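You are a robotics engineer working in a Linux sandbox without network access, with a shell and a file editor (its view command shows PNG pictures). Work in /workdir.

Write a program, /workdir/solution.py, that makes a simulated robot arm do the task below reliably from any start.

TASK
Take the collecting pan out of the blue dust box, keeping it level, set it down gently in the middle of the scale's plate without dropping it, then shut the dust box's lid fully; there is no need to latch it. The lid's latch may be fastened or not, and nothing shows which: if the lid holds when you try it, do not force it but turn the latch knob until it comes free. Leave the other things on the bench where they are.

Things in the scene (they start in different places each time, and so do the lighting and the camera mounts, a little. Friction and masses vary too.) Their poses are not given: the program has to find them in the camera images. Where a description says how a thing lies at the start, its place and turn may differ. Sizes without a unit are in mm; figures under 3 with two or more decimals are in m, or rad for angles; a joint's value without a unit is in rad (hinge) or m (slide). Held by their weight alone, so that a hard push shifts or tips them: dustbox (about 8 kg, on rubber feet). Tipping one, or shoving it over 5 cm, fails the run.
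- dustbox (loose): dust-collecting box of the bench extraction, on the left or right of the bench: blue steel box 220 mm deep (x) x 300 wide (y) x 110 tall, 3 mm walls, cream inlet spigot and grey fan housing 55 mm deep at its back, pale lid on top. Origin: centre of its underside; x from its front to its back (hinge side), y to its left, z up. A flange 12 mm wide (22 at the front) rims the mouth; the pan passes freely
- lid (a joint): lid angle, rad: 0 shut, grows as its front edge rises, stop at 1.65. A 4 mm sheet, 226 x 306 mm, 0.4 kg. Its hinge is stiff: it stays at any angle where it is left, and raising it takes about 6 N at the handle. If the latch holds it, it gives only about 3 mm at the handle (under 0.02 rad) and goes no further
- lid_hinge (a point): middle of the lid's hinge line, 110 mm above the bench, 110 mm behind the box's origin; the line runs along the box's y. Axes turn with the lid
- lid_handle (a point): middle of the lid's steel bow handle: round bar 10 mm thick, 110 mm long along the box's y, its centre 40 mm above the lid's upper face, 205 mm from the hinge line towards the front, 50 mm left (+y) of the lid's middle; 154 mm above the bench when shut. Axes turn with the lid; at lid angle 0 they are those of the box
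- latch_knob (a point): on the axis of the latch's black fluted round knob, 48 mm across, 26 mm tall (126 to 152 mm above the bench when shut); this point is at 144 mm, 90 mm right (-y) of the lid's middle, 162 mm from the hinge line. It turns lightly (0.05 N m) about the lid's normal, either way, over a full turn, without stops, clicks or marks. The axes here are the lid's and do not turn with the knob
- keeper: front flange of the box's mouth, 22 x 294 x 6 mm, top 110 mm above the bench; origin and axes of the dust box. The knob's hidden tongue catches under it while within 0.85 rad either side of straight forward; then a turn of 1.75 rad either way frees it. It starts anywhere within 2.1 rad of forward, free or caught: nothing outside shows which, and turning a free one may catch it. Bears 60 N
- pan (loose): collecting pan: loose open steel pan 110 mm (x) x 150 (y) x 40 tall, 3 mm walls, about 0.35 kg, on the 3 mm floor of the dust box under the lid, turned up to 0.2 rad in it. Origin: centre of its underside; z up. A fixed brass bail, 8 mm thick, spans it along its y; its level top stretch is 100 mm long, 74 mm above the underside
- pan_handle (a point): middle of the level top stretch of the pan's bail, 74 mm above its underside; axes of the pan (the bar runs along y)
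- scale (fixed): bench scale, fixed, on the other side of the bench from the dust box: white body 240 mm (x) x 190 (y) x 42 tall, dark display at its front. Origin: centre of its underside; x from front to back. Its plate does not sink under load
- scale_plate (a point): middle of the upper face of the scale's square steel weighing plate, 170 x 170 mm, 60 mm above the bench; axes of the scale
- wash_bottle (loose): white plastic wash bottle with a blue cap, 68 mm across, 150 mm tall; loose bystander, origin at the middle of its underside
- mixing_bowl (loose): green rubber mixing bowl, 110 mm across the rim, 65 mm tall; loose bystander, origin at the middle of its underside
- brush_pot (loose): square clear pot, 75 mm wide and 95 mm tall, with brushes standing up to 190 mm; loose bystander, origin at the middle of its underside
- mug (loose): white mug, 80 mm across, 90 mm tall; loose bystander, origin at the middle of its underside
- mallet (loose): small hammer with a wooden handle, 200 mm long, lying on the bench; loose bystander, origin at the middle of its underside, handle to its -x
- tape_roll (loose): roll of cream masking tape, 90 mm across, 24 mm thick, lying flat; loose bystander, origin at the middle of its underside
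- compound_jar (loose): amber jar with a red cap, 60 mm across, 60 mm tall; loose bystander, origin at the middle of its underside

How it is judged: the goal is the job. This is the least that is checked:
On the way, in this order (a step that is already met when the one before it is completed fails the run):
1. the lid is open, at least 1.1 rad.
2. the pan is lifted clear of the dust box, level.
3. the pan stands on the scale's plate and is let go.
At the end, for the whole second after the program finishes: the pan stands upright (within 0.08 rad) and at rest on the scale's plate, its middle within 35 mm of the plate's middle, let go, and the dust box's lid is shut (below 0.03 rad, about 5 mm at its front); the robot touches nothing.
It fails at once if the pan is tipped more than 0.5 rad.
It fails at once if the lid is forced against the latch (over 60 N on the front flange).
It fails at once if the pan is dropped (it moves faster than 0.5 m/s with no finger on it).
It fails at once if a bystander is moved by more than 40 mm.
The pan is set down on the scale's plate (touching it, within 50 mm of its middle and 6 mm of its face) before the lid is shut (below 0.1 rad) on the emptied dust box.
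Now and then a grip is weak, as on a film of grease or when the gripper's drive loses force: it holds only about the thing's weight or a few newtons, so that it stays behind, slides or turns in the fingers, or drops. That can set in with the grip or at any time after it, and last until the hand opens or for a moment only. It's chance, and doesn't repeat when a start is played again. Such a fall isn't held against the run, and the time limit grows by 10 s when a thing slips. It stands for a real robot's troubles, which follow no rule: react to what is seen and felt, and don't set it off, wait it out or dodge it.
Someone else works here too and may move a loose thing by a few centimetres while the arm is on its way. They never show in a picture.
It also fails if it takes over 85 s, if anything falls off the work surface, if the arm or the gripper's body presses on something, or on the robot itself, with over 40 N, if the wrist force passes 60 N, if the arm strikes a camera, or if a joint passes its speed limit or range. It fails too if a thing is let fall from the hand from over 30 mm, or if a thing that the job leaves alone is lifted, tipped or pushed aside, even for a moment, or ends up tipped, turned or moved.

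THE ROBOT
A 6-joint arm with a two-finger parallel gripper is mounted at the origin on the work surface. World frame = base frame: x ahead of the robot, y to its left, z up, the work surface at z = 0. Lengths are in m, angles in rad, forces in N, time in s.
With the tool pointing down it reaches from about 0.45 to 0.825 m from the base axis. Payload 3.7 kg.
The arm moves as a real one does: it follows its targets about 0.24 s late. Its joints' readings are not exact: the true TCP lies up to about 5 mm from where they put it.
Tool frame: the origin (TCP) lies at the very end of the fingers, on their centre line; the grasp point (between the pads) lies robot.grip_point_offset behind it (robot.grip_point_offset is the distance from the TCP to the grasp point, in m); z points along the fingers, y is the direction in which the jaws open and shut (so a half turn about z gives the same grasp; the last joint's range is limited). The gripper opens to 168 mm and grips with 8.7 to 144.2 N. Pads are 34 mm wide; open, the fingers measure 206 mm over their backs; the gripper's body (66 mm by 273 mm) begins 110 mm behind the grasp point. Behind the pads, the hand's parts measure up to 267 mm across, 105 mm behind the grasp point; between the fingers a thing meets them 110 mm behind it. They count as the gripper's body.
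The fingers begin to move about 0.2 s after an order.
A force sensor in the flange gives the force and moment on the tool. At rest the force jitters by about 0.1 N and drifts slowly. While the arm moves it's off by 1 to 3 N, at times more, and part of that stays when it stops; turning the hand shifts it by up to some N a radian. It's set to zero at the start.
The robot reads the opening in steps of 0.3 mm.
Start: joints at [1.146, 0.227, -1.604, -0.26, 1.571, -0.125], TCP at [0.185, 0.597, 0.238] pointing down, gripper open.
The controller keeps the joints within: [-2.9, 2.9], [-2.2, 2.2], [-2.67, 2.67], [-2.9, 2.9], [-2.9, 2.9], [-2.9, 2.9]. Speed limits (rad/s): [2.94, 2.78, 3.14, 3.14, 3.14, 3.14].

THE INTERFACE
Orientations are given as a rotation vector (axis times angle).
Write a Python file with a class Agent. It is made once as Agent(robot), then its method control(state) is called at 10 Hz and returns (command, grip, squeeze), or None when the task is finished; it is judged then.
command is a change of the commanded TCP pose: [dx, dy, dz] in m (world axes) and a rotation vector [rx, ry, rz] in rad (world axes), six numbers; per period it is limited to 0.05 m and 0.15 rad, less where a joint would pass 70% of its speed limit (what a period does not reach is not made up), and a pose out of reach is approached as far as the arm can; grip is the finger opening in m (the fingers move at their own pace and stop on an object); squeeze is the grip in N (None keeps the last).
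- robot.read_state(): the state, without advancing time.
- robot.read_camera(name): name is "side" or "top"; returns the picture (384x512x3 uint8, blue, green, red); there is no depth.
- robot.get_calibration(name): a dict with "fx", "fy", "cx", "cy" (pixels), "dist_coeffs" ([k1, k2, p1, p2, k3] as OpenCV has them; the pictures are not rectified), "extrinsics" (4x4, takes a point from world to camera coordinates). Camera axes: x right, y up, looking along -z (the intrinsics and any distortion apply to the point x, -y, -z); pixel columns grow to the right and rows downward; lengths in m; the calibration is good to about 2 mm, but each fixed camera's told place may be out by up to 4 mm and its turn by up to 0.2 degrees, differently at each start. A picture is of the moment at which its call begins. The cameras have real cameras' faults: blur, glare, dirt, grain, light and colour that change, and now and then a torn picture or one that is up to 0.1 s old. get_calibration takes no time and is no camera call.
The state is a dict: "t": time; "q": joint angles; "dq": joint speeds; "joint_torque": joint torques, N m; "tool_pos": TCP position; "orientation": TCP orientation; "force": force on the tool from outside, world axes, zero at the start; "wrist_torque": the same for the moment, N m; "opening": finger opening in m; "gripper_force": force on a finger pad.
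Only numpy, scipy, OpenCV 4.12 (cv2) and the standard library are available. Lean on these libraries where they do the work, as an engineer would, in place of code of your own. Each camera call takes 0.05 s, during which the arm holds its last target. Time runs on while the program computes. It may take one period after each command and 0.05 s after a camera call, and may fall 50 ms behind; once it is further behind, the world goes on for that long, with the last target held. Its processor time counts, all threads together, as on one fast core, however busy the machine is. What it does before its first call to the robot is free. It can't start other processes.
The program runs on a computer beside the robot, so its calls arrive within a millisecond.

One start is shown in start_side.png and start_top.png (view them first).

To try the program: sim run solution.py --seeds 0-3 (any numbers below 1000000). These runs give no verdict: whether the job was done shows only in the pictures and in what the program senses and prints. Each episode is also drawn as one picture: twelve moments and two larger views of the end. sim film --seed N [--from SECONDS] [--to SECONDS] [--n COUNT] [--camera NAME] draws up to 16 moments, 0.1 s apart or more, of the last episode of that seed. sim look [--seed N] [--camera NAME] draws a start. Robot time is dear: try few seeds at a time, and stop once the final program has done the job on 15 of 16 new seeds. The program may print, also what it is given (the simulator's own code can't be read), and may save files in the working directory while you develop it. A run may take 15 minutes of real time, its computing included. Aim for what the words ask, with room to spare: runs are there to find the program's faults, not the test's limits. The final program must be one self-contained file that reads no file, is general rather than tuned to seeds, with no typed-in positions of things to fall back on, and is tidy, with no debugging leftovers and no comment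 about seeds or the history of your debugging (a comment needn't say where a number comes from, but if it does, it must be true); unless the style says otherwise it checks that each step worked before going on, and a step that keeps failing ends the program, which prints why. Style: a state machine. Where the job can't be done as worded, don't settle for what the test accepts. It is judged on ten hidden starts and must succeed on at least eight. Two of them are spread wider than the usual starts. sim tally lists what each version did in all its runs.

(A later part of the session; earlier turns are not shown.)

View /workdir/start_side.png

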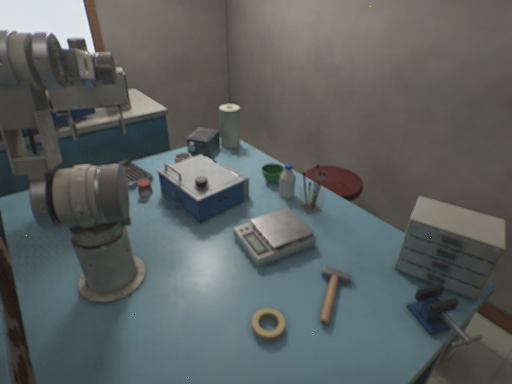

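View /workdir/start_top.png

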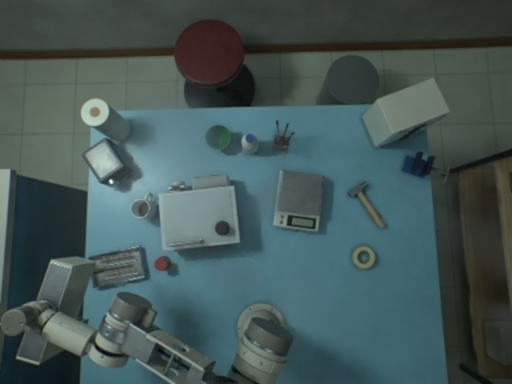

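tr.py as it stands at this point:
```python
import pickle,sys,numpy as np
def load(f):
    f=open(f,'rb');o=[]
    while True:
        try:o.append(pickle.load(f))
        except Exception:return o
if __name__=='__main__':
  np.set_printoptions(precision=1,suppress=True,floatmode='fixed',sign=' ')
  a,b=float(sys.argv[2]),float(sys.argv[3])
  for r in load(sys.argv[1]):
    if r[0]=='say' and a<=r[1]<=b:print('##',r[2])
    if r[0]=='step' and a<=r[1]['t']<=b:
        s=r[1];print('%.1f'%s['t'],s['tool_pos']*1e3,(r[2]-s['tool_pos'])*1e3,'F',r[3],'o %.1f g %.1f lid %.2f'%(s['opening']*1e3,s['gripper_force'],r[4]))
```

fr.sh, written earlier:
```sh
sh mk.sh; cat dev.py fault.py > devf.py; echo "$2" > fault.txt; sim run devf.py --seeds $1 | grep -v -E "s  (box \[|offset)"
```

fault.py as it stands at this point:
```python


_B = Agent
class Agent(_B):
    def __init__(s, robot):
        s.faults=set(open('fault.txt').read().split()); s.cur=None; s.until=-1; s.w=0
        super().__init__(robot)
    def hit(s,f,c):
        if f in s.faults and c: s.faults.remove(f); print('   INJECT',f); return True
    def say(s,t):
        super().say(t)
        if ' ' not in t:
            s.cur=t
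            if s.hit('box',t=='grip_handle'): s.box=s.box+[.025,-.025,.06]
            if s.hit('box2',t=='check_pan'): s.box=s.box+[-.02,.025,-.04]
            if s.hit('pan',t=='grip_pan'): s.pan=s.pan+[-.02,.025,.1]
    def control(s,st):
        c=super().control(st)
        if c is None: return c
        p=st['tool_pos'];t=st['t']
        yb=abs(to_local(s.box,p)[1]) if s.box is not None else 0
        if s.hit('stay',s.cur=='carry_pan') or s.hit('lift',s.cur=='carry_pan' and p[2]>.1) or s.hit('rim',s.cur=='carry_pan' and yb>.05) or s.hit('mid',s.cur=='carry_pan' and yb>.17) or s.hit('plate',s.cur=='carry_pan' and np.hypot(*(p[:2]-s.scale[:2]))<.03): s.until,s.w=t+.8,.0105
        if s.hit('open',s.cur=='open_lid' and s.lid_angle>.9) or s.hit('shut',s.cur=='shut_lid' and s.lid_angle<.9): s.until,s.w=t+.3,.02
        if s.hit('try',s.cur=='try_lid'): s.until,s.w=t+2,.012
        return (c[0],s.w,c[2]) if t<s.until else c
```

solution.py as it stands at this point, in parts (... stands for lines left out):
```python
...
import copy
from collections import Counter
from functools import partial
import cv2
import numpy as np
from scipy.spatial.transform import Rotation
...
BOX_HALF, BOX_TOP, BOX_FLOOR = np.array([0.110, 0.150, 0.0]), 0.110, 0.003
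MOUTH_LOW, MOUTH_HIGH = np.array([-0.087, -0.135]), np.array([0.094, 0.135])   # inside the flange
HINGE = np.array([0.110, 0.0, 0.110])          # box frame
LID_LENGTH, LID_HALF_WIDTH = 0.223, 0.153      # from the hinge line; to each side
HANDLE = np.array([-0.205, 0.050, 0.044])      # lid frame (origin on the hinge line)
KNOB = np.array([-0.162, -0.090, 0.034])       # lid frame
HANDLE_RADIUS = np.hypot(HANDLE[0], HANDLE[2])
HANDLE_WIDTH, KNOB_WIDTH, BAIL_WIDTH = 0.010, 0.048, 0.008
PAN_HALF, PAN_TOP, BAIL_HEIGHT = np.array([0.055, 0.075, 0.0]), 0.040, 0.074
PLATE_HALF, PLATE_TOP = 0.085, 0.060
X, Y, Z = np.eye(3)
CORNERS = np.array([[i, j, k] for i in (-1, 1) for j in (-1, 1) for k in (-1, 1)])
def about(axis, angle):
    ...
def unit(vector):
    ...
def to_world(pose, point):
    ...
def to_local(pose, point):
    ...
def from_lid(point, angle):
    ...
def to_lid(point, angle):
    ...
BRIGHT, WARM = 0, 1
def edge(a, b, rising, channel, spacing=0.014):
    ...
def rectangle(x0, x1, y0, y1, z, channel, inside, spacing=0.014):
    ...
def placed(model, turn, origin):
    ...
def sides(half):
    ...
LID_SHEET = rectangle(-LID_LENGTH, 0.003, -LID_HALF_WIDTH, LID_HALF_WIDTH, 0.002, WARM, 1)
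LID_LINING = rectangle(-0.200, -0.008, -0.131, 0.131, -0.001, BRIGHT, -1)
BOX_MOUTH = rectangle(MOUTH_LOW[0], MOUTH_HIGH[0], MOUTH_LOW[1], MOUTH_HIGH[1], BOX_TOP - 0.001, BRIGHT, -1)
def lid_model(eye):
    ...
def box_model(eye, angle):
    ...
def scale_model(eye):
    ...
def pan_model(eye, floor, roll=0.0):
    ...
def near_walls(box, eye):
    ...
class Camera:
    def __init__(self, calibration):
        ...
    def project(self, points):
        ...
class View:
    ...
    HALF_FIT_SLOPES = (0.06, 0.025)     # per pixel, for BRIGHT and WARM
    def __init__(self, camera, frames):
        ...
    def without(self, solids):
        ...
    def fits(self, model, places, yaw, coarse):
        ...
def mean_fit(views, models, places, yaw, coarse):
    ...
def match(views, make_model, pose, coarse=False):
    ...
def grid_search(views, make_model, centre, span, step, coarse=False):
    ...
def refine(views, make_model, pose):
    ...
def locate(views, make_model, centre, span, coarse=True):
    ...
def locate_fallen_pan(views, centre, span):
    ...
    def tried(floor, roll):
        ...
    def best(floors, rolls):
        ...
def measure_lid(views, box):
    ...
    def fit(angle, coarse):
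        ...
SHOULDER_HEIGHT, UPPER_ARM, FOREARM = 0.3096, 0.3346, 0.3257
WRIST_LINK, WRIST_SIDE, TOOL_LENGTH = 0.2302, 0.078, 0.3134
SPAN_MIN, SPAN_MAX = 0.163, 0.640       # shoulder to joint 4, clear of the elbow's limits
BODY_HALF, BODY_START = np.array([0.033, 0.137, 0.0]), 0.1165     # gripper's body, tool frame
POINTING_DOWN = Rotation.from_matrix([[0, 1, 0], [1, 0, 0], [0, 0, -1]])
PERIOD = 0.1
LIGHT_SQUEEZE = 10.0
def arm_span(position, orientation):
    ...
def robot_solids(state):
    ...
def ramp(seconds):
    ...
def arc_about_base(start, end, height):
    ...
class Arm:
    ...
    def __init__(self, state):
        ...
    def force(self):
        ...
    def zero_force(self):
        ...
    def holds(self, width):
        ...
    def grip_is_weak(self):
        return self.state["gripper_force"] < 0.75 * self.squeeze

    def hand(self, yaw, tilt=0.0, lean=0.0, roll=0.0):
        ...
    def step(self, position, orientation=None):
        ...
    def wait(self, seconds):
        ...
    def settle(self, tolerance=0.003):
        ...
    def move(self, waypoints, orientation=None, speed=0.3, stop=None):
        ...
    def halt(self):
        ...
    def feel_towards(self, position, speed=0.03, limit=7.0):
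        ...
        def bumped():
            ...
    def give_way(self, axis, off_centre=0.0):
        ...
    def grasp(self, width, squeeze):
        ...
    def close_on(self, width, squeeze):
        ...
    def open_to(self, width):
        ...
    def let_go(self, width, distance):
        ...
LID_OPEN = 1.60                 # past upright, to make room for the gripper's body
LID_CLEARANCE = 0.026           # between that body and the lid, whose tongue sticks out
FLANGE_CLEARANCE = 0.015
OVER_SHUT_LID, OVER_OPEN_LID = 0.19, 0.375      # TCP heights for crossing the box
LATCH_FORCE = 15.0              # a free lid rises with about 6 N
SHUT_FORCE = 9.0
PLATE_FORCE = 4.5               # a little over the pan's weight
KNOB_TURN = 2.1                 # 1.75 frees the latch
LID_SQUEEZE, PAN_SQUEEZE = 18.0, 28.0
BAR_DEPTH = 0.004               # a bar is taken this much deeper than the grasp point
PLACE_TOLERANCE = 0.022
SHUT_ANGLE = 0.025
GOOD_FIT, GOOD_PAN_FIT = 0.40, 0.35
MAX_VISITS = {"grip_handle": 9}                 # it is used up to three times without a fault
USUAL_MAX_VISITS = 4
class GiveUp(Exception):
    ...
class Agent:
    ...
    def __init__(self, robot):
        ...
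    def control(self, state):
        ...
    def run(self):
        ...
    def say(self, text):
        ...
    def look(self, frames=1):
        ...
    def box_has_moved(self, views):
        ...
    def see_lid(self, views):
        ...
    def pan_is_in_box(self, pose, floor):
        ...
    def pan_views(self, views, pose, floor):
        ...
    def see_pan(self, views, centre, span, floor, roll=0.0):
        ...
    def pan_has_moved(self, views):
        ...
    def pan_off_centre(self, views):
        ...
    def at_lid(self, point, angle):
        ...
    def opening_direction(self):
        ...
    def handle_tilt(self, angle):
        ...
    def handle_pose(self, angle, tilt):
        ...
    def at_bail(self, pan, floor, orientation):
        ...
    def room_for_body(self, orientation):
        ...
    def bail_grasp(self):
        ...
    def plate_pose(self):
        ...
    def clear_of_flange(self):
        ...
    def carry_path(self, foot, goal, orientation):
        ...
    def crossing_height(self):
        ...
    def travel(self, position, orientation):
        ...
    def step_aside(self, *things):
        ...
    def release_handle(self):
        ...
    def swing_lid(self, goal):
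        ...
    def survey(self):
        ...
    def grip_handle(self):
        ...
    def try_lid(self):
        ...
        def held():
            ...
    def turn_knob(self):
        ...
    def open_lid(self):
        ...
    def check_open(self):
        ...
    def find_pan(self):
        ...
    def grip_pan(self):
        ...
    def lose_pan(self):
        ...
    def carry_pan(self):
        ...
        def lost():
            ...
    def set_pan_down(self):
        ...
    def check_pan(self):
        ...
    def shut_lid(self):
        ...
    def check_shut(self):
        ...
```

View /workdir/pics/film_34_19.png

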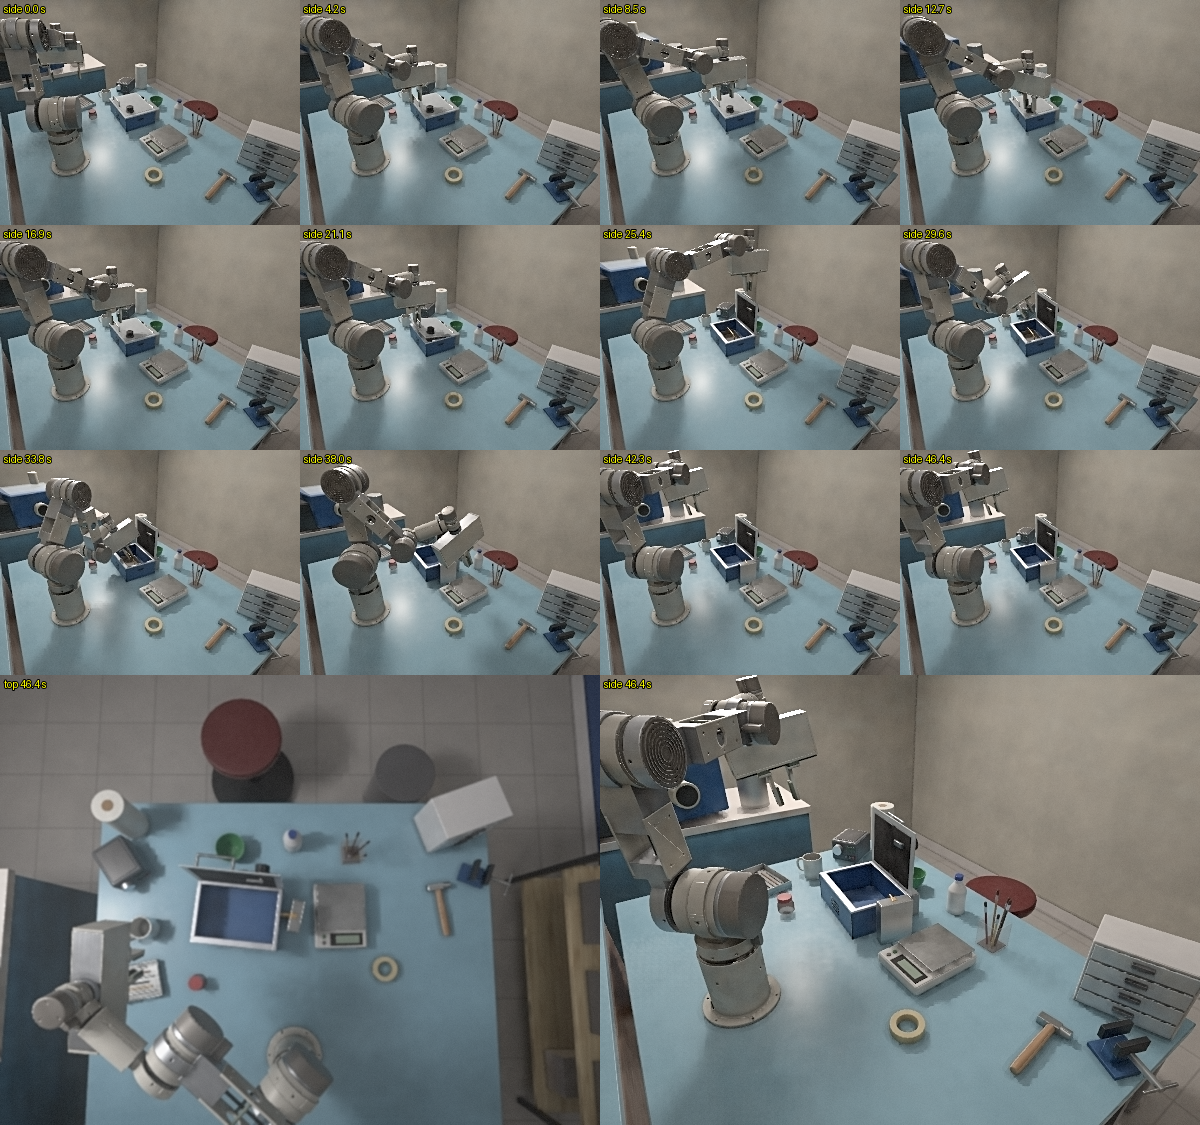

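```bash
cd /workdir; python3 - <<'E'
s=open('fault.py').read()
s=s.replace("yb>.17","yb>.22").replace("        super().__init__(robot)\n","        global SPAN_MIN\n        if 'near' in s.faults: SPAN_MIN=.2\n        s.weak='weak' in s.faults; s.seen=False\n        super().__init__(robot)\n")
s=s.replace("        return (c[0],s.w","""        if s.weak and s.cur=='grip_pan':
            if c[1]==0: s.seen=True; return c[0],0,min(c[2],12)
            if s.seen: s.weak=False; print('   reopened')
        return (c[0],s.w""").replace("t+.8,.0105","t+.4,.0105")
open('fault.py','w').write(s)
E
sh fr.sh 21 "mid"| sed -n '1,2p;/carry_pan/,$p';  sh fr.sh 1 "near weak"| sed -n '1,2p;/find_pan/,$p'
```

```text
seed 21: ran (69.49 s, 3.49 s of it while the program computed)
  peaks (forces smoothed over 0.04 s; joint_speed as a share of its limit): {'wrist_N': 23.01, 'joint_speed': 0.39}
     22.7 s  carry_pan
       INJECT mid
     25.7 s  the grip is weakening: squeezing harder
     26.3 s  the pan slipped out
     26.3 s  find_pan
     28.4 s  pan [ 0.5822 -0.1608 -0.195 ] 0.003 0.08 in box [0.032 0.07  0.   ] scale [ 0.038 -0.371  0.05 ]
     28.4 s  pan [ 0.5397  0.1687 -0.285 ] 0.06 0.10 in box [-0.043  0.394  0.   ] scale [-0.005 -0.041 -0.04 ]
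     28.4 s  fallen [ 0.488  0.017 -0.236] 0.000 -0.10 0.53
     28.4 s  grip_pan
     32.1 s  pan [ 0.4883  0.0194 -0.2457] 0.0 0.47 in box [-0.079  0.24   0.   ] scale [-0.056 -0.19  -0.001]
     33.9 s  pan [ 0.4888  0.0184 -0.2407] 0.0 0.45 in box [-0.079  0.239  0.   ] scale [-0.055 -0.191  0.004]
     36.6 s  carry_pan
     37.5 s  the pan slipped out
     37.5 s  find_pan
     39.9 s  pan [ 0.5022 -0.2753 -0.205 ] 0.003 0.07 in box [-0.036 -0.052  0.   ] scale [-0.042 -0.485  0.04 ]
     39.9 s  pan [ 0.5482  0.1687 -0.65  ] 0.06 0.11 in box [-0.035  0.395  0.   ] scale [ 0.004 -0.041 -0.405]
     39.9 s  fallen [ 0.488  0.015 -0.195] 0.000 0.00 0.51
     39.9 s  grip_pan
     43.2 s  pan [ 0.4872  0.0227 -0.3054] 0.0 0.45 in box [-0.081  0.243  0.   ] scale [-0.057 -0.187 -0.06 ]
     45.0 s  pan [ 0.4877  0.0262 -0.2704] 0.0 0.42 in box [-0.081  0.247  0.   ] scale [-0.057 -0.184 -0.025]
     47.7 s  carry_pan
     51.0 s  set_pan_down
     54.3 s  check_pan
     57.4 s  pan [ 0.5492  0.2092 -0.26  ] 0.06 0.55 in box [-0.038  0.435  0.   ] scale [ 0.005 -0.001 -0.015]
     57.4 s  grip_handle
     60.8 s  shut_lid
     66.7 s  gap -0.0020
     67.5 s  check_shut
     67.8 s  lid seen at 0.00 rad
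     67.8 s  pan [ 0.5482  0.2117 -0.21  ] 0.06 0.50 in box [-0.039  0.437  0.   ] scale [0.004 0.002 0.035]
     67.8 s  done: the pan is on the scale and the lid is shut
seed 21 drawn, picture: /workdir/pics/film_35_21.png
1 run
seed 1: ran (46.04 s, 1.04 s of it while the program computed)
  peaks (forces smoothed over 0.04 s; joint_speed as a share of its limit): {'wrist_N': 22.68, 'joint_speed': 0.38}
     14.0 s  find_pan
     14.3 s  pan [0.4244 0.2713 0.07  ] 0.003 0.49 in box [-0.012  0.019  0.   ] scale [-0.113  0.432  0.1  ]
     14.3 s  grip_pan
     16.8 s  pan [0.4249 0.2723 0.045 ] 0.003 0.50 in box [-0.011  0.02   0.   ] scale [-0.112  0.433  0.075]
     18.6 s  pan [0.4229 0.2738 0.1   ] 0.003 0.52 in box [-0.013  0.022  0.   ] scale [-0.114  0.434  0.13 ]
       reopened
     22.6 s  carry_pan
     27.5 s  set_pan_down
     30.8 s  check_pan
     33.7 s  pan [ 0.5379 -0.1587 -0.045 ] 0.06 0.53 in box [ 0.054 -0.421  0.   ] scale [ 0.     0.002 -0.015]
     33.7 s  grip_handle
     37.1 s  shut_lid
     43.2 s  gap -0.0037
     44.0 s  check_shut
     44.3 s  lid seen at 0.00 rad
     44.3 s  pan [ 0.5379 -0.1587 -0.035 ] 0.06 0.54 in box [ 0.054 -0.421  0.   ] scale [ 0.     0.002 -0.005]
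     44.3 s  done: the pan is on the scale and the lid is shut
seed 1 drawn, picture: /workdir/pics/film_36_1.png
1 run
```

```bash
cd /workdir; f=$(ls -t d/r*.pk | sed -n 2p); python3 tr.py $f 35.4 37.6; sim film --seed 21 --from 34 --to 38 --n 8
```

```text
35.5 [ 490.9   16.0   61.1] [ 0.0 -0.4 -2.5] F [ 0.0  0.2  0.2] o 45.0 g 0.0 lid 1.60
35.5 [ 490.7   15.9   59.5] [ 0.2 -0.3 -0.9] F [ 0.0 -0.2  0.1] o 45.0 g 0.0 lid 1.60
35.6 [ 490.9   15.8   59.1] [ 0.0 -0.2 -0.5] F [ 0.0  0.0  0.0] o 45.0 g 0.0 lid 1.60
35.8 [ 491.1   15.8   59.1] [-0.2 -0.2 -0.6] F [-0.2  0.1  0.3] o 45.0 g 0.0 lid 1.60
35.9 [ 491.1   15.8   59.1] [-0.2 -0.2 -0.5] F [-0.1 -0.1  0.1] o 45.0 g 0.0 lid 1.60
36.0 [ 491.1   15.7   59.0] [-0.2 -0.1 -0.4] F [ 0.1  0.1 -0.0] o 35.3 g 0.0 lid 1.60
36.0 [ 491.0   15.7   58.9] [-0.1 -0.1 -0.3] F [-0.3 -0.1  0.2] o 20.4 g 0.0 lid 1.60
36.1 [ 491.0   15.8   58.8] [-0.1 -0.2 -0.2] F [ 0.4  1.9 -0.5] o 7.6 g 10.0 lid 1.60
36.2 [ 491.0   15.8   58.8] [-0.1 -0.2 -0.2] F [ 1.1  2.1  0.2] o 7.6 g 10.0 lid 1.60
36.4 [ 491.0   15.8   58.8] [-0.0 -0.2 -0.2] F [ 0.2  0.8  0.2] o 7.6 g 10.0 lid 1.60
36.5 [ 491.0   15.8   58.8] [-0.0 -0.2 -0.2] F [ 1.0  1.7 -0.0] o 7.3 g 25.0 lid 1.60
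36.5 [ 491.0   15.8   58.8] [-0.0 -0.2 -0.2] F [ 1.2  1.3 -0.4] o 7.3 g 25.2 lid 1.60
## carry_pan
36.6 [ 491.0   15.8   58.7] [-0.1 -0.2  2.3] F [-0.6  2.1  2.1] o 7.3 g 25.2 lid 1.60
36.8 [ 491.0   15.8   58.7] [-0.1 -0.2  7.3] F [-0.5  1.2  2.2] o 7.3 g 25.2 lid 1.60
36.9 [ 490.6   15.8   58.7] [ 0.4 -0.2  9.8] F [ 2.0  1.8  1.2] o 7.3 g 25.2 lid 1.60
37.0 [ 489.1   15.9   59.8] [ 1.8 -0.3 16.2] F [ 0.1 -0.4 -5.0] o 7.3 g 25.2 lid 1.60
37.0 [ 489.8   15.8   63.8] [ 1.2 -0.2 27.0] F [ 0.1  0.0 -5.0] o 7.3 g 25.2 lid 1.60
37.1 [ 490.2   15.8   68.6] [ 0.8 -0.2 37.0] F [ 0.3 -0.1 -5.1] o 7.3 g 25.2 lid 1.60
37.2 [ 489.9   15.8   76.0] [ 1.1 -0.2 44.3] F [-3.9  1.2  2.7] o 6.7 g 24.6 lid 1.60
37.4 [ 491.1   15.6   88.6] [-0.0 -0.0  1.7] F [ 0.2  0.5 -1.7] o 0.9 g 0.0 lid 1.60
37.5 [ 492.3   15.6  102.8] [ -1.1   0.1 -14.1] F [-1.1 -0.1  1.1] o 0.6 g 0.0 lid 1.60
## the pan slipped out
## find_pan
37.5 [ 495.9   15.3  109.2] [-4.8  0.3 -4.6] F [ 0.8 -0.3  4.5] o 0.6 g 0.0 lid 1.60
picture: /workdir/pics/part_0_21.png
```

```bash
cd /workdir; python3 - <<'E'
from tr import *
import glob
for f in glob.glob('d/r*.pk'):
    S=[r for r in load(f) if r[0]=='step' and r[5]];o=[]
    for i in range(3,len(S)):
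        if all(x[5][1]==0 and x[5][2]==S[i-1][5][2] for x in S[i-3:i]) and S[i-2][1]['gripper_force']>5 and S[i][1]['opening']>.004: o.append(S[i][1]['gripper_force']/S[i-1][5][2])
    print('%.2f'%min(o),end=' ')
E
sed -i '/#DBG/d; s/< 0.75 \* self.squeeze/< 0.94 * self.squeeze/' solution.py; awk 'length>110' solution.py; sed -n '/^class Arm/,$p' solution.py
```

```text
0.88 1.00 1.00 0.00 0.43 0.99 1.00 0.00 0.00 0.00 0.03 1.00 1.00 0.99 0.86 1.00 0.42 0.00 0.99 1.00 0.99     seen, _, guess = max(((*locate(views[:1], partial(pan_model, floor=guess), centre, span, coarse=False), guess)
        if not ((yield from arm.feel_towards(position)) and (yield from arm.grasp(HANDLE_WIDTH, LID_SQUEEZE))):
        if arrived and (yield from arm.feel_towards(position)) and (yield from arm.grasp(BAIL_WIDTH, PAN_SQUEEZE)):
class Arm:
    """Motion and gripping skills. Each is a generator that yields one command per period."""

    def __init__(self, state):
        self.state = state
        self.position = np.array(state["tool_pos"])                     # as commanded
        self.orientation = Rotation.from_rotvec(state["orientation"])
        self.grip, self.squeeze = state["opening"], LIGHT_SQUEEZE
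        self.force_zero = np.zeros(3)

    @property
    def force(self):
        return self.state["force"] - self.force_zero

    def zero_force(self):
        self.force_zero = np.array(self.state["force"])

    def holds(self, width):
        return abs(self.state["opening"] - width) < max(0.004, 0.15 * width)

    def grip_is_weak(self):
        return self.state["gripper_force"] < 0.94 * self.squeeze

    def hand(self, yaw, tilt=0.0, lean=0.0, roll=0.0):
        """Orientation for a bar that lies across yaw and slopes by roll, with the wrist swung
        back by tilt and to the right by lean. Of the two such grasps it is the one that keeps
        the last joint on its side."""
        orientation = about(Z, yaw) * about(X, roll) * about(Y, -tilt) * about(X, lean) * POINTING_DOWN
        return orientation if self.state["q"][5] < 0 else orientation * about(Z, np.pi)

    def step(self, position, orientation=None):
        orientation = self.orientation if orientation is None else orientation
        command = np.r_[position - self.position, (orientation * self.orientation.inv()).as_rotvec()]
        self.position, self.orientation = np.array(position), orientation
        yield command, self.grip, self.squeeze

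    def wait(self, seconds):
        for _ in range(round(seconds / PERIOD)):
            yield from self.step(self.position)

    def settle(self, tolerance=0.003):
        """In free air, wait for the arm to catch up; make good what it has left undone."""
        for _ in range(2):
            for _ in range(12):
                actual = Rotation.from_rotvec(self.state["orientation"])
                if (np.linalg.norm(self.state["tool_pos"] - self.position) < tolerance
                        and (actual * self.orientation.inv()).magnitude() < 10 * tolerance):
                    return
                yield from self.wait(PERIOD)
            goal = self.position, self.orientation
            self.position, self.orientation = np.array(self.state["tool_pos"]), actual
            yield from self.move([goal[0]], goal[1], speed=0.08)
        raise GiveUp(f"the arm does not reach {np.round(self.position, 3)}")

    def move(self, waypoints, orientation=None, speed=0.3, stop=None):
        """Move through the waypoints. If stop() becomes true, halt and return False."""
        path, facing = np.array([self.position, *waypoints]), self.orientation
        lengths = np.r_[0, np.cumsum(np.linalg.norm(np.diff(path, axis=0), axis=1) + 1e-9)]
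        turn = np.zeros(3) if orientation is None else (orientation * facing.inv()).as_rotvec()
        for share in ramp(max(lengths[-1] / speed, np.linalg.norm(turn) / 1.1)):
            if stop and stop():
                yield from self.halt()
                return False
            position = np.array([np.interp(share * lengths[-1], lengths, c) for c in path.T])
            yield from self.step(position, Rotation.from_rotvec(share * turn) * facing)
        return True

    def halt(self):
        """Take back the part of the motion that the lagging arm has not made yet."""
        here = np.array(self.state["tool_pos"])
        while np.linalg.norm(here - self.position) > 0.03:
            yield from self.step(self.position + 0.03 * unit(here - self.position))
        yield from self.step(here)

    def feel_towards(self, position, speed=0.03, limit=7.0):
        """A move that ends early, returning False, if the hand runs into something."""
        def bumped():
            return np.linalg.norm(self.force) > limit

        self.zero_force()
        if not (yield from self.move([position], speed=speed, stop=bumped)):
            return False
        for _ in range(3):
            yield from self.wait(PERIOD)
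            if bumped():
                yield from self.halt()
                return False
        return True

    def give_way(self, axis, off_centre=0.0):
        """A small shift along the axis that relieves the force on the hand. The arm is stiff
        and lags, so the gain is low; a known offset in the jaws is taken out faster."""
        push = self.force @ axis
        if abs(push) < 3.0:
            return np.zeros(3)
        return axis * np.sign(push) * min(0.001, 1.2e-5 * abs(push) + 0.2 * max(off_centre, 0.0))

    def grasp(self, width, squeeze):
        """Take hold of a thing of this width, afresh if the grip feels weak. Returns whether
        it is held firmly."""
        yield from self.close_on(width, squeeze)
        if self.holds(width) and self.grip_is_weak():
            yield from self.open_to(width + 0.014)
            yield from self.close_on(width, squeeze)
        return self.holds(width) and not self.grip_is_weak()

    def close_on(self, width, squeeze):
        """Close lightly, centre the hand on the thing, then tighten."""
        self.zero_force()
        self.grip, self.squeeze = 0.0, LIGHT_SQUEEZE
        jaws, before, steady = self.orientation.apply(Y), self.state["opening"], 0
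        for _ in range(22):
            opening = self.state["opening"]
            stalled = before - opening < 0.003
            steady = steady + 1 if stalled and self.holds(width) and abs(self.force @ jaws) < 7.0 else 0
            if steady >= 2 or opening < width / 2:
                break
            before = opening
            yield from self.step(self.position + stalled * self.give_way(jaws, (opening - width) / 2))
        self.squeeze = squeeze
        yield from self.step(self.position + jaws * (jaws @ (self.state["tool_pos"] - self.position)))
        yield from self.wait(0.2)

    def open_to(self, width):
        self.grip = width
        for _ in range(12):
            yield from self.wait(PERIOD)
            if abs(self.state["opening"] - width) < 0.005:
                break

    def let_go(self, width, distance):
        """Open the jaws to width and draw the fingers back along their length."""
        yield from self.open_to(width)
        yield from self.move([self.position - distance * self.orientation.apply(Z)], speed=0.15)


# ---------------------------------------------------------------- the job
LID_OPEN = 1.60                 # past upright, to make room for the gripper's body
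LID_CLEARANCE = 0.026           # between that body and the lid, whose tongue sticks out
FLANGE_CLEARANCE = 0.015
OVER_SHUT_LID, OVER_OPEN_LID = 0.19, 0.375      # TCP heights for crossing the box
LATCH_FORCE = 15.0              # a free lid rises with about 6 N
SHUT_FORCE = 9.0
PLATE_FORCE = 4.5               # a little over the pan's weight
KNOB_TURN = 2.1                 # 1.75 frees the latch
LID_SQUEEZE, PAN_SQUEEZE = 18.0, 28.0
BAR_DEPTH = 0.004               # a bar is taken this much deeper than the grasp point
PLACE_TOLERANCE = 0.022
SHUT_ANGLE = 0.025
GOOD_FIT, GOOD_PAN_FIT = 0.40, 0.35
MAX_VISITS = {"grip_handle": 9}                 # it is used up to three times without a fault
USUAL_MAX_VISITS = 4


class GiveUp(Exception):
    """The job cannot go on; the argument says why."""


class Agent:
    """Each state is a generator method that yields commands and returns the next state."""

    def __init__(self, robot):
        self.robot = robot
        self.cameras = {name: Camera(robot.get_calibration(name)) for name in ("top", "side")}
        self.arm = Arm(robot.read_state())
        self.bar_to_tcp = robot.grip_point_offset + BAR_DEPTH
        self.box = self.scale = self.pan = None     # poses (x, y, yaw) as seen
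        self.felt_offset = np.zeros(3)              # from where things are seen to where they are felt
        self.lid_angle = 0.0
        self.pan_floor, self.pan_roll = BOX_FLOOR, 0.0      # as in pan_model
        self.pan_delivered = False
        self.lid_pressed = False                    # felt to rest on something, yet to be seen
        self.machine = self.run()

    def control(self, state):
        self.arm.state = state
        return next(self.machine, None)

    def run(self):
        state, visits = self.survey, Counter()
        try:
            while state is not None:
                name = state.__name__
                visits[name] += 1
                if visits[name] > MAX_VISITS.get(name, USUAL_MAX_VISITS):
                    raise GiveUp(f"{name} has been tried {visits[name] - 1} times without success")
                self.say(name)
                state = yield from state()
            self.say("done: the pan is on the scale and the lid is shut")
        except GiveUp as reason:
            self.say(f"giving up: {reason}")

    def say(self, text):
        print(f"{self.arm.state['t']:5.1f} s  {text}")

    # ------------------------------------------------------------ looking
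    def look(self, frames=1):
        """The top and the side view, with the robot blanked out."""
        robot = robot_solids(self.arm.state)
        return [View(camera, [self.robot.read_camera(name) for _ in range(frames)]).without(robot)
                for name, camera in self.cameras.items()]

    def box_has_moved(self, views):
        """Look for the box about its known pose and take the new one if it fits clearly better."""
        model = partial(box_model, angle=self.lid_angle)
        pose, fit = locate(views, model, self.box, (0.064, 0.064, 0.21))
        if fit < max(GOOD_FIT, match(views, model, self.box) + 0.1):
            return False
        self.say(f"the box has moved by {1000 * np.hypot(*(pose - self.box)[:2]):.0f} mm")
        self.box = pose
        return True

    def see_lid(self, views):
        """The lid's angle in the pictures, or None if it cannot be made out."""
        angle, fit = measure_lid(views, self.box)
        known_box = self.box
        if self.box_has_moved(views):
            new_angle, new_fit = measure_lid(views, self.box)
            if new_fit > fit:
                angle, fit = new_angle, new_fit
            else:
                self.box = known_box        # it was the lid that was not where it was thought to be
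        self.say(f"lid seen at {angle:.2f} rad" if fit > GOOD_FIT else "the lid is not to be seen")
        return angle if fit > GOOD_FIT else None

    def pan_is_in_box(self, pose, floor):
        return floor < BOX_TOP and np.all(np.abs(to_local(self.box, pose * [1, 1, 0])) <= BOX_HALF)

    def pan_views(self, views, pose, floor):
        """The views, without the walls that hide part of a pan in the box from the side."""
        top, side = views
        if self.pan_is_in_box(pose, floor):
            side = side.without(near_walls(self.box, side.camera.eye))
        return [top, side]

    def see_pan(self, views, centre, span, floor, roll=0.0):
        """Pose and fit of the pan, searched about centre with its underside at floor."""
        pose, fit = locate(self.pan_views(views, centre, floor), partial(pan_model, floor=floor, roll=roll),
                           centre, span, coarse=False)
        return pose, fit

    def pan_has_moved(self, views):
        """Look for the pan about its known pose and take the new one if it fits clearly better.
        The hand hides much of it, so a poorer fit than usual will do."""
        pose, fit = self.see_pan(views, self.pan, (0.052, 0.052, 0.28), self.pan_floor, self.pan_roll)
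        known_fit = match(self.pan_views(views, self.pan, self.pan_floor),
                          partial(pan_model, floor=self.pan_floor, roll=self.pan_roll), self.pan)
        if fit < max(0.85 * GOOD_PAN_FIT, known_fit + 0.1):
            return False
        self.say(f"the pan has moved by {1000 * np.hypot(*(pose - self.pan)[:2]):.0f} mm")
        self.pan = pose
        return True

    def pan_off_centre(self, views):
        """How far the pan stands from the middle of the plate, or None if it is not seen there."""
        pose, fit = self.see_pan(views, self.scale, (0.052, 0.052, 0.63), PLATE_TOP)
        return np.hypot(*(pose - self.scale)[:2]) if fit > GOOD_PAN_FIT else None

    # ------------------------------------------------------------ geometry
    def at_lid(self, point, angle):
        return to_world(self.box, from_lid(point, angle)) + self.felt_offset

    def opening_direction(self):
        """The direction in which the handle moves when the lid rises."""
        return unit(self.at_lid(HANDLE, self.lid_angle + 0.01) - self.at_lid(HANDLE, self.lid_angle))

    def handle_tilt(self, angle):
        """The least tilt at which the arm reaches over the handle."""
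        above = self.at_lid(HANDLE, angle) + 0.055 * Z
        for tilt in np.arange(0, 0.3, 0.02):
            if arm_span(above, self.arm.hand(self.box[2], tilt)) < SPAN_MAX:
                break
        return tilt

    def handle_pose(self, angle, tilt):
        orientation = self.arm.hand(self.box[2], tilt)
        return self.at_lid(HANDLE, angle) + self.bar_to_tcp * orientation.apply(Z), orientation

    def at_bail(self, pan, floor, orientation):
        """TCP position for holding the bail of a pan that stands at this place."""
        bail = to_world(pan, (floor + BAIL_HEIGHT) * Z) + self.felt_offset
        return bail + self.bar_to_tcp * orientation.apply(Z)

    def room_for_body(self, orientation):
        """The share (at most 1) of the wanted clearances that the gripper's wide body keeps from
        the lid and from the flange, down at the bail and on the way up from it."""
        edges = np.vstack([np.linspace(BODY_HALF * [k, -1, 0], BODY_HALF * [k, 1, 0], 55) for k in (-1, 1)])
        position = self.at_bail(self.pan, self.pan_floor, orientation) - self.felt_offset
        body = to_local(self.box, position + orientation.apply(edges - BODY_START * Z))
        over_box = np.all(np.abs(body[:, :2]) < BOX_HALF[:2] + 0.005, axis=1)
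        flange_gap = body[over_box, 2].min(initial=1.0) - BOX_TOP
        body = to_lid(np.vstack([body, body + 0.1 * Z]), self.lid_angle)
        lid_gap = np.maximum(-body[:, 2], np.abs(body[:, 1]) - LID_HALF_WIDTH).min()
        return min(1.0, lid_gap / LID_CLEARANCE, flange_gap / FLANGE_CLEARANCE)

    def bail_grasp(self):
        """The most upright grasp that has room. If that folds the arm up too far, the hand
        also leans sideways, which moves the wrist away from the base."""
< truncated lines 302-330 >
...o above goal."""
        arm = self.arm
        start, end = to_local(self.box, foot), to_local(self.box, goal)
        side = np.sign(end[1])
        past_lid = np.array([min(start[0], end[0]), side * min(abs(end[1]), max(0.27, side * start[1])), 0.0])
        level = np.array([foot, to_world(self.box, past_lid), goal]) * [1, 1, 0]
        samples = np.vstack([np.linspace(a, b, 5) for a, b in zip(level, level[1:])])
        lowest = max(BOX_TOP, self.pan_floor) + BAIL_HEIGHT + 0.025 + PAN_HALF[1] * abs(self.pan_roll)
        for height in np.arange(lowest, 0.36, 0.01):
            if all(arm_span(point + height * Z, facing) > SPAN_MIN
                   for point in samples for facing in (arm.orientation, orientation)):
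                break
        return level + height * Z

    # ------------------------------------------------------------ moving about
    def crossing_height(self):
        return OVER_SHUT_LID if self.lid_angle < 0.1 else OVER_OPEN_LID

    def travel(self, position, orientation):
        """Go up to a safe height, across, and down to the given pose."""
        arm = self.arm
        if np.linalg.norm(position - arm.position) < 0.002:
            yield from arm.move([position], orientation)
        else:
            height = max(self.crossing_height(), arm.position[2], position[2])
            across = arc_about_base(arm.position, position, height)
            rising, sinking = (0.16 if arm_span(*pose) > 0.61 else 0.35     # slowly if near full stretch
                               for pose in ((across[0], arm.orientation), (across[-1], orientation)))
            if height > arm.position[2] + 0.002:
                yield from arm.move(across[:1], speed=rising)
            yield from arm.move(across, orientation, speed=0.4 if rising == sinking > 0.3 else 0.3)
            if height > position[2] + 0.002:
                yield from arm.move([position], speed=sinking)
            else:
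                yield from arm.step(position)
        yield from arm.settle()

    def step_aside(self, *things):
        """Park to the left of the things, where the arm hides them from neither camera."""
        heading = max(np.arctan2(thing[1], thing[0]) for thing in things) + 0.5
        parking = about(Z, heading).apply([0.56, 0, OVER_OPEN_LID])
        yield from self.travel(parking, self.arm.hand(self.box[2], 0.2))

    def release_handle(self):
        """Little room is left for a finger between the handle and a raised lid."""
        yield from self.arm.let_go(0.022, 0.055)

    def swing_lid(self, goal):
        """Lead the handle along its arc. Returns False if it is lost or the lid sticks."""
        arm, start = self.arm, self.lid_angle
        tilts = [self.handle_tilt(angle) for angle in (start, goal)]
        drift = arm.position - self.handle_pose(start, tilts[0])[0]
        for share in [*ramp(abs(goal - start) / 0.48), 1, 1, 1, 1]:
            self.lid_angle = start + share * (goal - start)
            position, orientation = self.handle_pose(self.lid_angle, np.interp(share, (0, 1), tilts))
            drift += arm.give_way(np.cross(self.opening_direction(), about(Z, self.box[2]).apply(Y)))
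            yield from arm.step(position + drift, orientation)
            lost, stuck = not arm.holds(HANDLE_WIDTH), abs(arm.force @ self.opening_direction()) > 25
            if lost or stuck:
                self.say("the handle slipped out" if lost else "the lid sticks")
                yield from arm.halt()
                return False
        return True

    # ------------------------------------------------------------ states
    def survey(self):
        top, side = self.look(frames=3)
        middle, span = (0.58, 0.0, 0.0), (0.2, 0.45, 0.56)      # the bench within the arm's reach
        shut_box = partial(box_model, angle=0.0)
        box, box_fit = locate([top], shut_box, middle, span)
        scale, scale_fit = locate([top], scale_model, middle, span)
        if min(box_fit, scale_fit) < GOOD_FIT:
            self.say("the box or the scale is not to be seen")
            yield from self.arm.wait(0.3)
            return self.survey
        # The cameras' told places are some mm out: shift both so that they agree on the box.
        gap = (refine([side], shut_box, box) - box) * [1, 1, 0]
        top.camera.eye += 0.35 * gap
        side.camera.eye -= 0.65 * gap
        self.box = refine([top, side], shut_box, box + 0.35 * gap)
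        self.scale = scale + 0.35 * gap
        self.say(f"box at {np.round(self.box, 3)}, scale's plate at {np.round(self.scale, 3)}")
        return self.grip_handle

    def grip_handle(self):
        arm, low = self.arm, self.lid_angle < 0.3
        arm.grip = 0.045 if low else 0.024
        position, orientation = self.handle_pose(self.lid_angle, self.handle_tilt(self.lid_angle))
        yield from self.travel(position - (0.033 if low else 0.047) * orientation.apply(Z), orientation)
        if self.box_has_moved(self.look()):
            return self.grip_handle
        if not ((yield from arm.feel_towards(position)) and (yield from arm.grasp(HANDLE_WIDTH, LID_SQUEEZE))):
            self.say("no firm hold on the handle")
            yield from self.release_handle()
            return self.check_shut if self.pan_delivered else self.check_open
        if np.linalg.norm(arm.position - position) > 0.006 and self.box_has_moved(self.look()):
            position = self.handle_pose(self.lid_angle, self.handle_tilt(self.lid_angle))[0]
        if self.lid_angle < 0.1:
            jaws = orientation.apply(Y)
            self.felt_offset += jaws * (jaws @ (arm.position - position))
        else:
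            self.lid_angle += self.opening_direction() @ (arm.position - position) / HANDLE_RADIUS
        if self.pan_delivered:
            return self.shut_lid
        return self.try_lid if self.lid_angle < 0.1 else self.open_lid

    def try_lid(self):
        """Lift the handle slowly, well past the latch's play, and give up if it holds."""
        arm, start, rest = self.arm, self.arm.position, self.lid_angle
        direction = self.opening_direction()

        def held():
            return -arm.force @ direction > LATCH_FORCE

        if (yield from arm.move([start + 0.012 * direction], speed=0.008, stop=held)):
            self.lid_angle = rest + 0.012 / HANDLE_RADIUS
            return self.open_lid
        self.say("the latch holds the lid")
        yield from arm.step(start)
        yield from self.release_handle()
        return self.turn_knob

    def turn_knob(self):
        arm = self.arm
        arm.grip = KNOB_WIDTH + 0.032
        position = self.at_lid(KNOB, self.lid_angle) - self.robot.grip_point_offset * Z
        orientation = arm.hand(self.box[2])
        yield from self.travel(position + 0.031 * Z, orientation)
        if self.box_has_moved(self.look()):
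            return self.turn_knob
        turned = (yield from arm.feel_towards(position)) and (yield from arm.grasp(KNOB_WIDTH, LIGHT_SQUEEZE))
        if turned:
            turn = KNOB_TURN * np.sign(arm.state["q"][5])       # towards the middle of the joint's range
            for share in [*ramp(KNOB_TURN / 1.3), 1, 1]:
                jaws = Rotation.from_rotvec(arm.state["orientation"]).apply(Y)
                shift = arm.give_way(jaws, (arm.state["opening"] - KNOB_WIDTH) / 2)
                yield from arm.step(arm.position + shift, about(Z, share * turn) * orientation)
            turned = arm.state["opening"] > KNOB_WIDTH / 2
        yield from arm.let_go(KNOB_WIDTH + 0.022, 0.04)
        if not turned:
            self.say("no firm hold on the knob")
        return self.grip_handle if turned else self.turn_knob

    def open_lid(self):
        # A tilted hand brings the finger's back closer to the lid's edge.
        yield from self.swing_lid(min(LID_OPEN, 1.78 - self.handle_tilt(LID_OPEN)))
        yield from self.release_handle()
        return self.check_open

    def check_open(self):
        yield from self.step_aside(self.box)
        seen = self.see_lid(self.look())
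        if seen is None:
            return self.check_open
        if abs(seen - self.lid_angle) > 0.045:      # where they agree, the hand knows it better
            self.lid_angle = seen
        return self.find_pan if self.lid_angle > 1.45 else self.grip_handle

    def find_pan(self):
        """Look in the box; after a slip also on the plate, and then all about where it was lost."""
        if self.pan is None:
            yield from self.step_aside(self.box)
        else:
            yield from self.step_aside(self.box, self.pan)
        views = self.look(frames=3)
        self.box_has_moved(views)
        places = [(self.box, (0.044, 0.064, 0.49), BOX_FLOOR), (self.scale, (0.044, 0.044, 0.7), PLATE_TOP)]
        for centre, span, floor in places[:1 if self.pan is None else 2]:
            pose, fit = self.see_pan(views, centre, span, floor)
            if fit > GOOD_PAN_FIT:
                self.pan, self.pan_floor, self.pan_roll = pose, floor, 0.0
                return self.grip_pan
        if self.pan is not None:
            pose, floor, roll, fit = locate_fallen_pan(views, self.pan, (0.11, 0.16, 0.63))
            if fit > GOOD_PAN_FIT:
                self.pan, self.pan_floor, self.pan_roll = pose, floor, roll
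                return self.grip_pan
        self.say("the pan is not to be seen standing on its underside")
        return self.find_pan

    def grip_pan(self):
        arm = self.arm
        arm.grip = 0.045
        position, orientation = self.bail_grasp()
        hover = position - 0.034 * orientation.apply(Z)
        over = np.r_[hover[:2], max(0.21, hover[2])]        # the gripper's body is still above the lid
        if np.linalg.norm(over - arm.position) < 0.15:
            yield from arm.move([over], orientation, speed=0.15)
            yield from arm.settle()
        else:
            yield from self.travel(over, orientation)
        views = self.look()
        if any([self.box_has_moved(views), self.pan_has_moved(views)]):
            return self.grip_pan
        arrived = yield from arm.feel_towards(hover, speed=0.1, limit=9.0)
        if arrived and self.pan_has_moved(self.look()):
            yield from arm.move([over], speed=0.2)
            return self.grip_pan
        if arrived and (yield from arm.feel_towards(position)) and (yield from arm.grasp(BAIL_WIDTH, PAN_SQUEEZE)):
            return self.carry_pan
        self.say("no firm hold on the bail")
        yield from arm.let_go(0.04, 0.03)
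        return self.find_pan

    def lose_pan(self):
        """The pan is gone from the fingers: remember where they really were, and look there."""
        self.say("the pan slipped out")
        tool = Rotation.from_rotvec(self.arm.state["orientation"])
        bail = self.arm.state["tool_pos"] - self.bar_to_tcp * tool.apply(Z) - self.felt_offset
        jaws = tool.apply(Y)
        self.pan = np.array([*bail[:2], np.arctan(jaws[1] / jaws[0])])
        self.arm.grip = 0.04
        return self.find_pan

    def carry_pan(self):
        """The hand turns only about the vertical, or to level a pan that was leaning."""
        arm = self.arm
        goal, orientation = self.plate_pose()
        raised = arm.position + 0.01 * Z
        foot = raised + self.clear_of_flange()
        up, *across = self.carry_path(foot, goal, orientation)

        def lost():
            if arm.holds(BAIL_WIDTH) and arm.grip_is_weak() and arm.squeeze == PAN_SQUEEZE:
                self.say("the grip is weakening: squeezing harder")
                arm.squeeze = 3 * PAN_SQUEEZE
            return not arm.holds(BAIL_WIDTH)

        if ((yield from arm.move([raised, foot], speed=0.06, stop=lost))
                and (yield from arm.move([up], speed=0.15, stop=lost))
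                and (yield from arm.move(across, orientation, speed=0.25, stop=lost))
                and (yield from arm.move([goal + 0.018 * Z], speed=0.1, stop=lost))):
            return self.set_pan_down
        return self.lose_pan()

    def set_pan_down(self):
        """Lower slowly until the plate is felt to carry the pan, and only then let go."""
        arm = self.arm
        yield from arm.wait(0.6)
        arm.zero_force()
        in_the_air = yield from arm.move([arm.position - 0.035 * Z], speed=0.013,
                                         stop=lambda: arm.force[2] > PLATE_FORCE or not arm.holds(BAIL_WIDTH))
        if not arm.holds(BAIL_WIDTH):
            self.say("the pan slipped out just above the plate")
        elif in_the_air:    # lower than it can be: the bail has slid up between the fingers
            self.say("the plate was not felt")
        yield from arm.let_go(0.04, 0.04)
        self.pan = self.scale.copy()
        return self.check_pan

    def check_pan(self):
        """Seen from above the lid's handle, where the hand has to go next."""
        self.arm.grip = 0.024
        position, orientation = self.handle_pose(self.lid_angle, self.handle_tilt(self.lid_angle))
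        yield from self.travel(position - 0.047 * orientation.apply(Z), orientation)
        off_centre = self.pan_off_centre(self.look())
        if off_centre is None:
            yield from self.step_aside(self.scale)
            off_centre = self.pan_off_centre(self.look(frames=3))
        self.pan_delivered = off_centre is not None and off_centre < PLACE_TOLERANCE
        if self.pan_delivered:
            return self.grip_handle
        self.say("the pan is not in the middle of the plate")
        return self.find_pan

    def shut_lid(self):
        """Swing the lid nearly shut, then press until it is felt to rest on the box. A light
        grip lets the bar slide in the pads before the force can grow large."""
        arm = self.arm
        if self.lid_angle < 0.04 or (yield from self.swing_lid(0.035)):
            arm.squeeze = LIGHT_SQUEEZE
            down = -self.opening_direction()
            self.lid_pressed = not (yield from arm.move([arm.position + 0.04 * down], speed=0.007,
                                                        stop=lambda: -arm.force @ down > SHUT_FORCE))
        yield from self.release_handle()
        return self.check_shut

    def check_shut(self):
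        yield from self.arm.settle()
        views = self.look(frames=3)
        seen = self.see_lid(views)
        if seen is None:
            yield from self.step_aside(self.box)
            return self.check_shut
        pressed, self.lid_pressed, self.lid_angle = self.lid_pressed, False, seen
        if pressed and SHUT_ANGLE < seen < 0.15:
            self.say("the latch's tongue keeps the lid from shutting")
            return self.turn_knob
        if not pressed or seen > SHUT_ANGLE:
            return self.grip_handle
        off_centre = self.pan_off_centre(views)
        if off_centre is not None and off_centre > PLACE_TOLERANCE + 0.006:
            self.say("the pan has been moved from the middle of the plate")
            return self.find_pan
        return None
```

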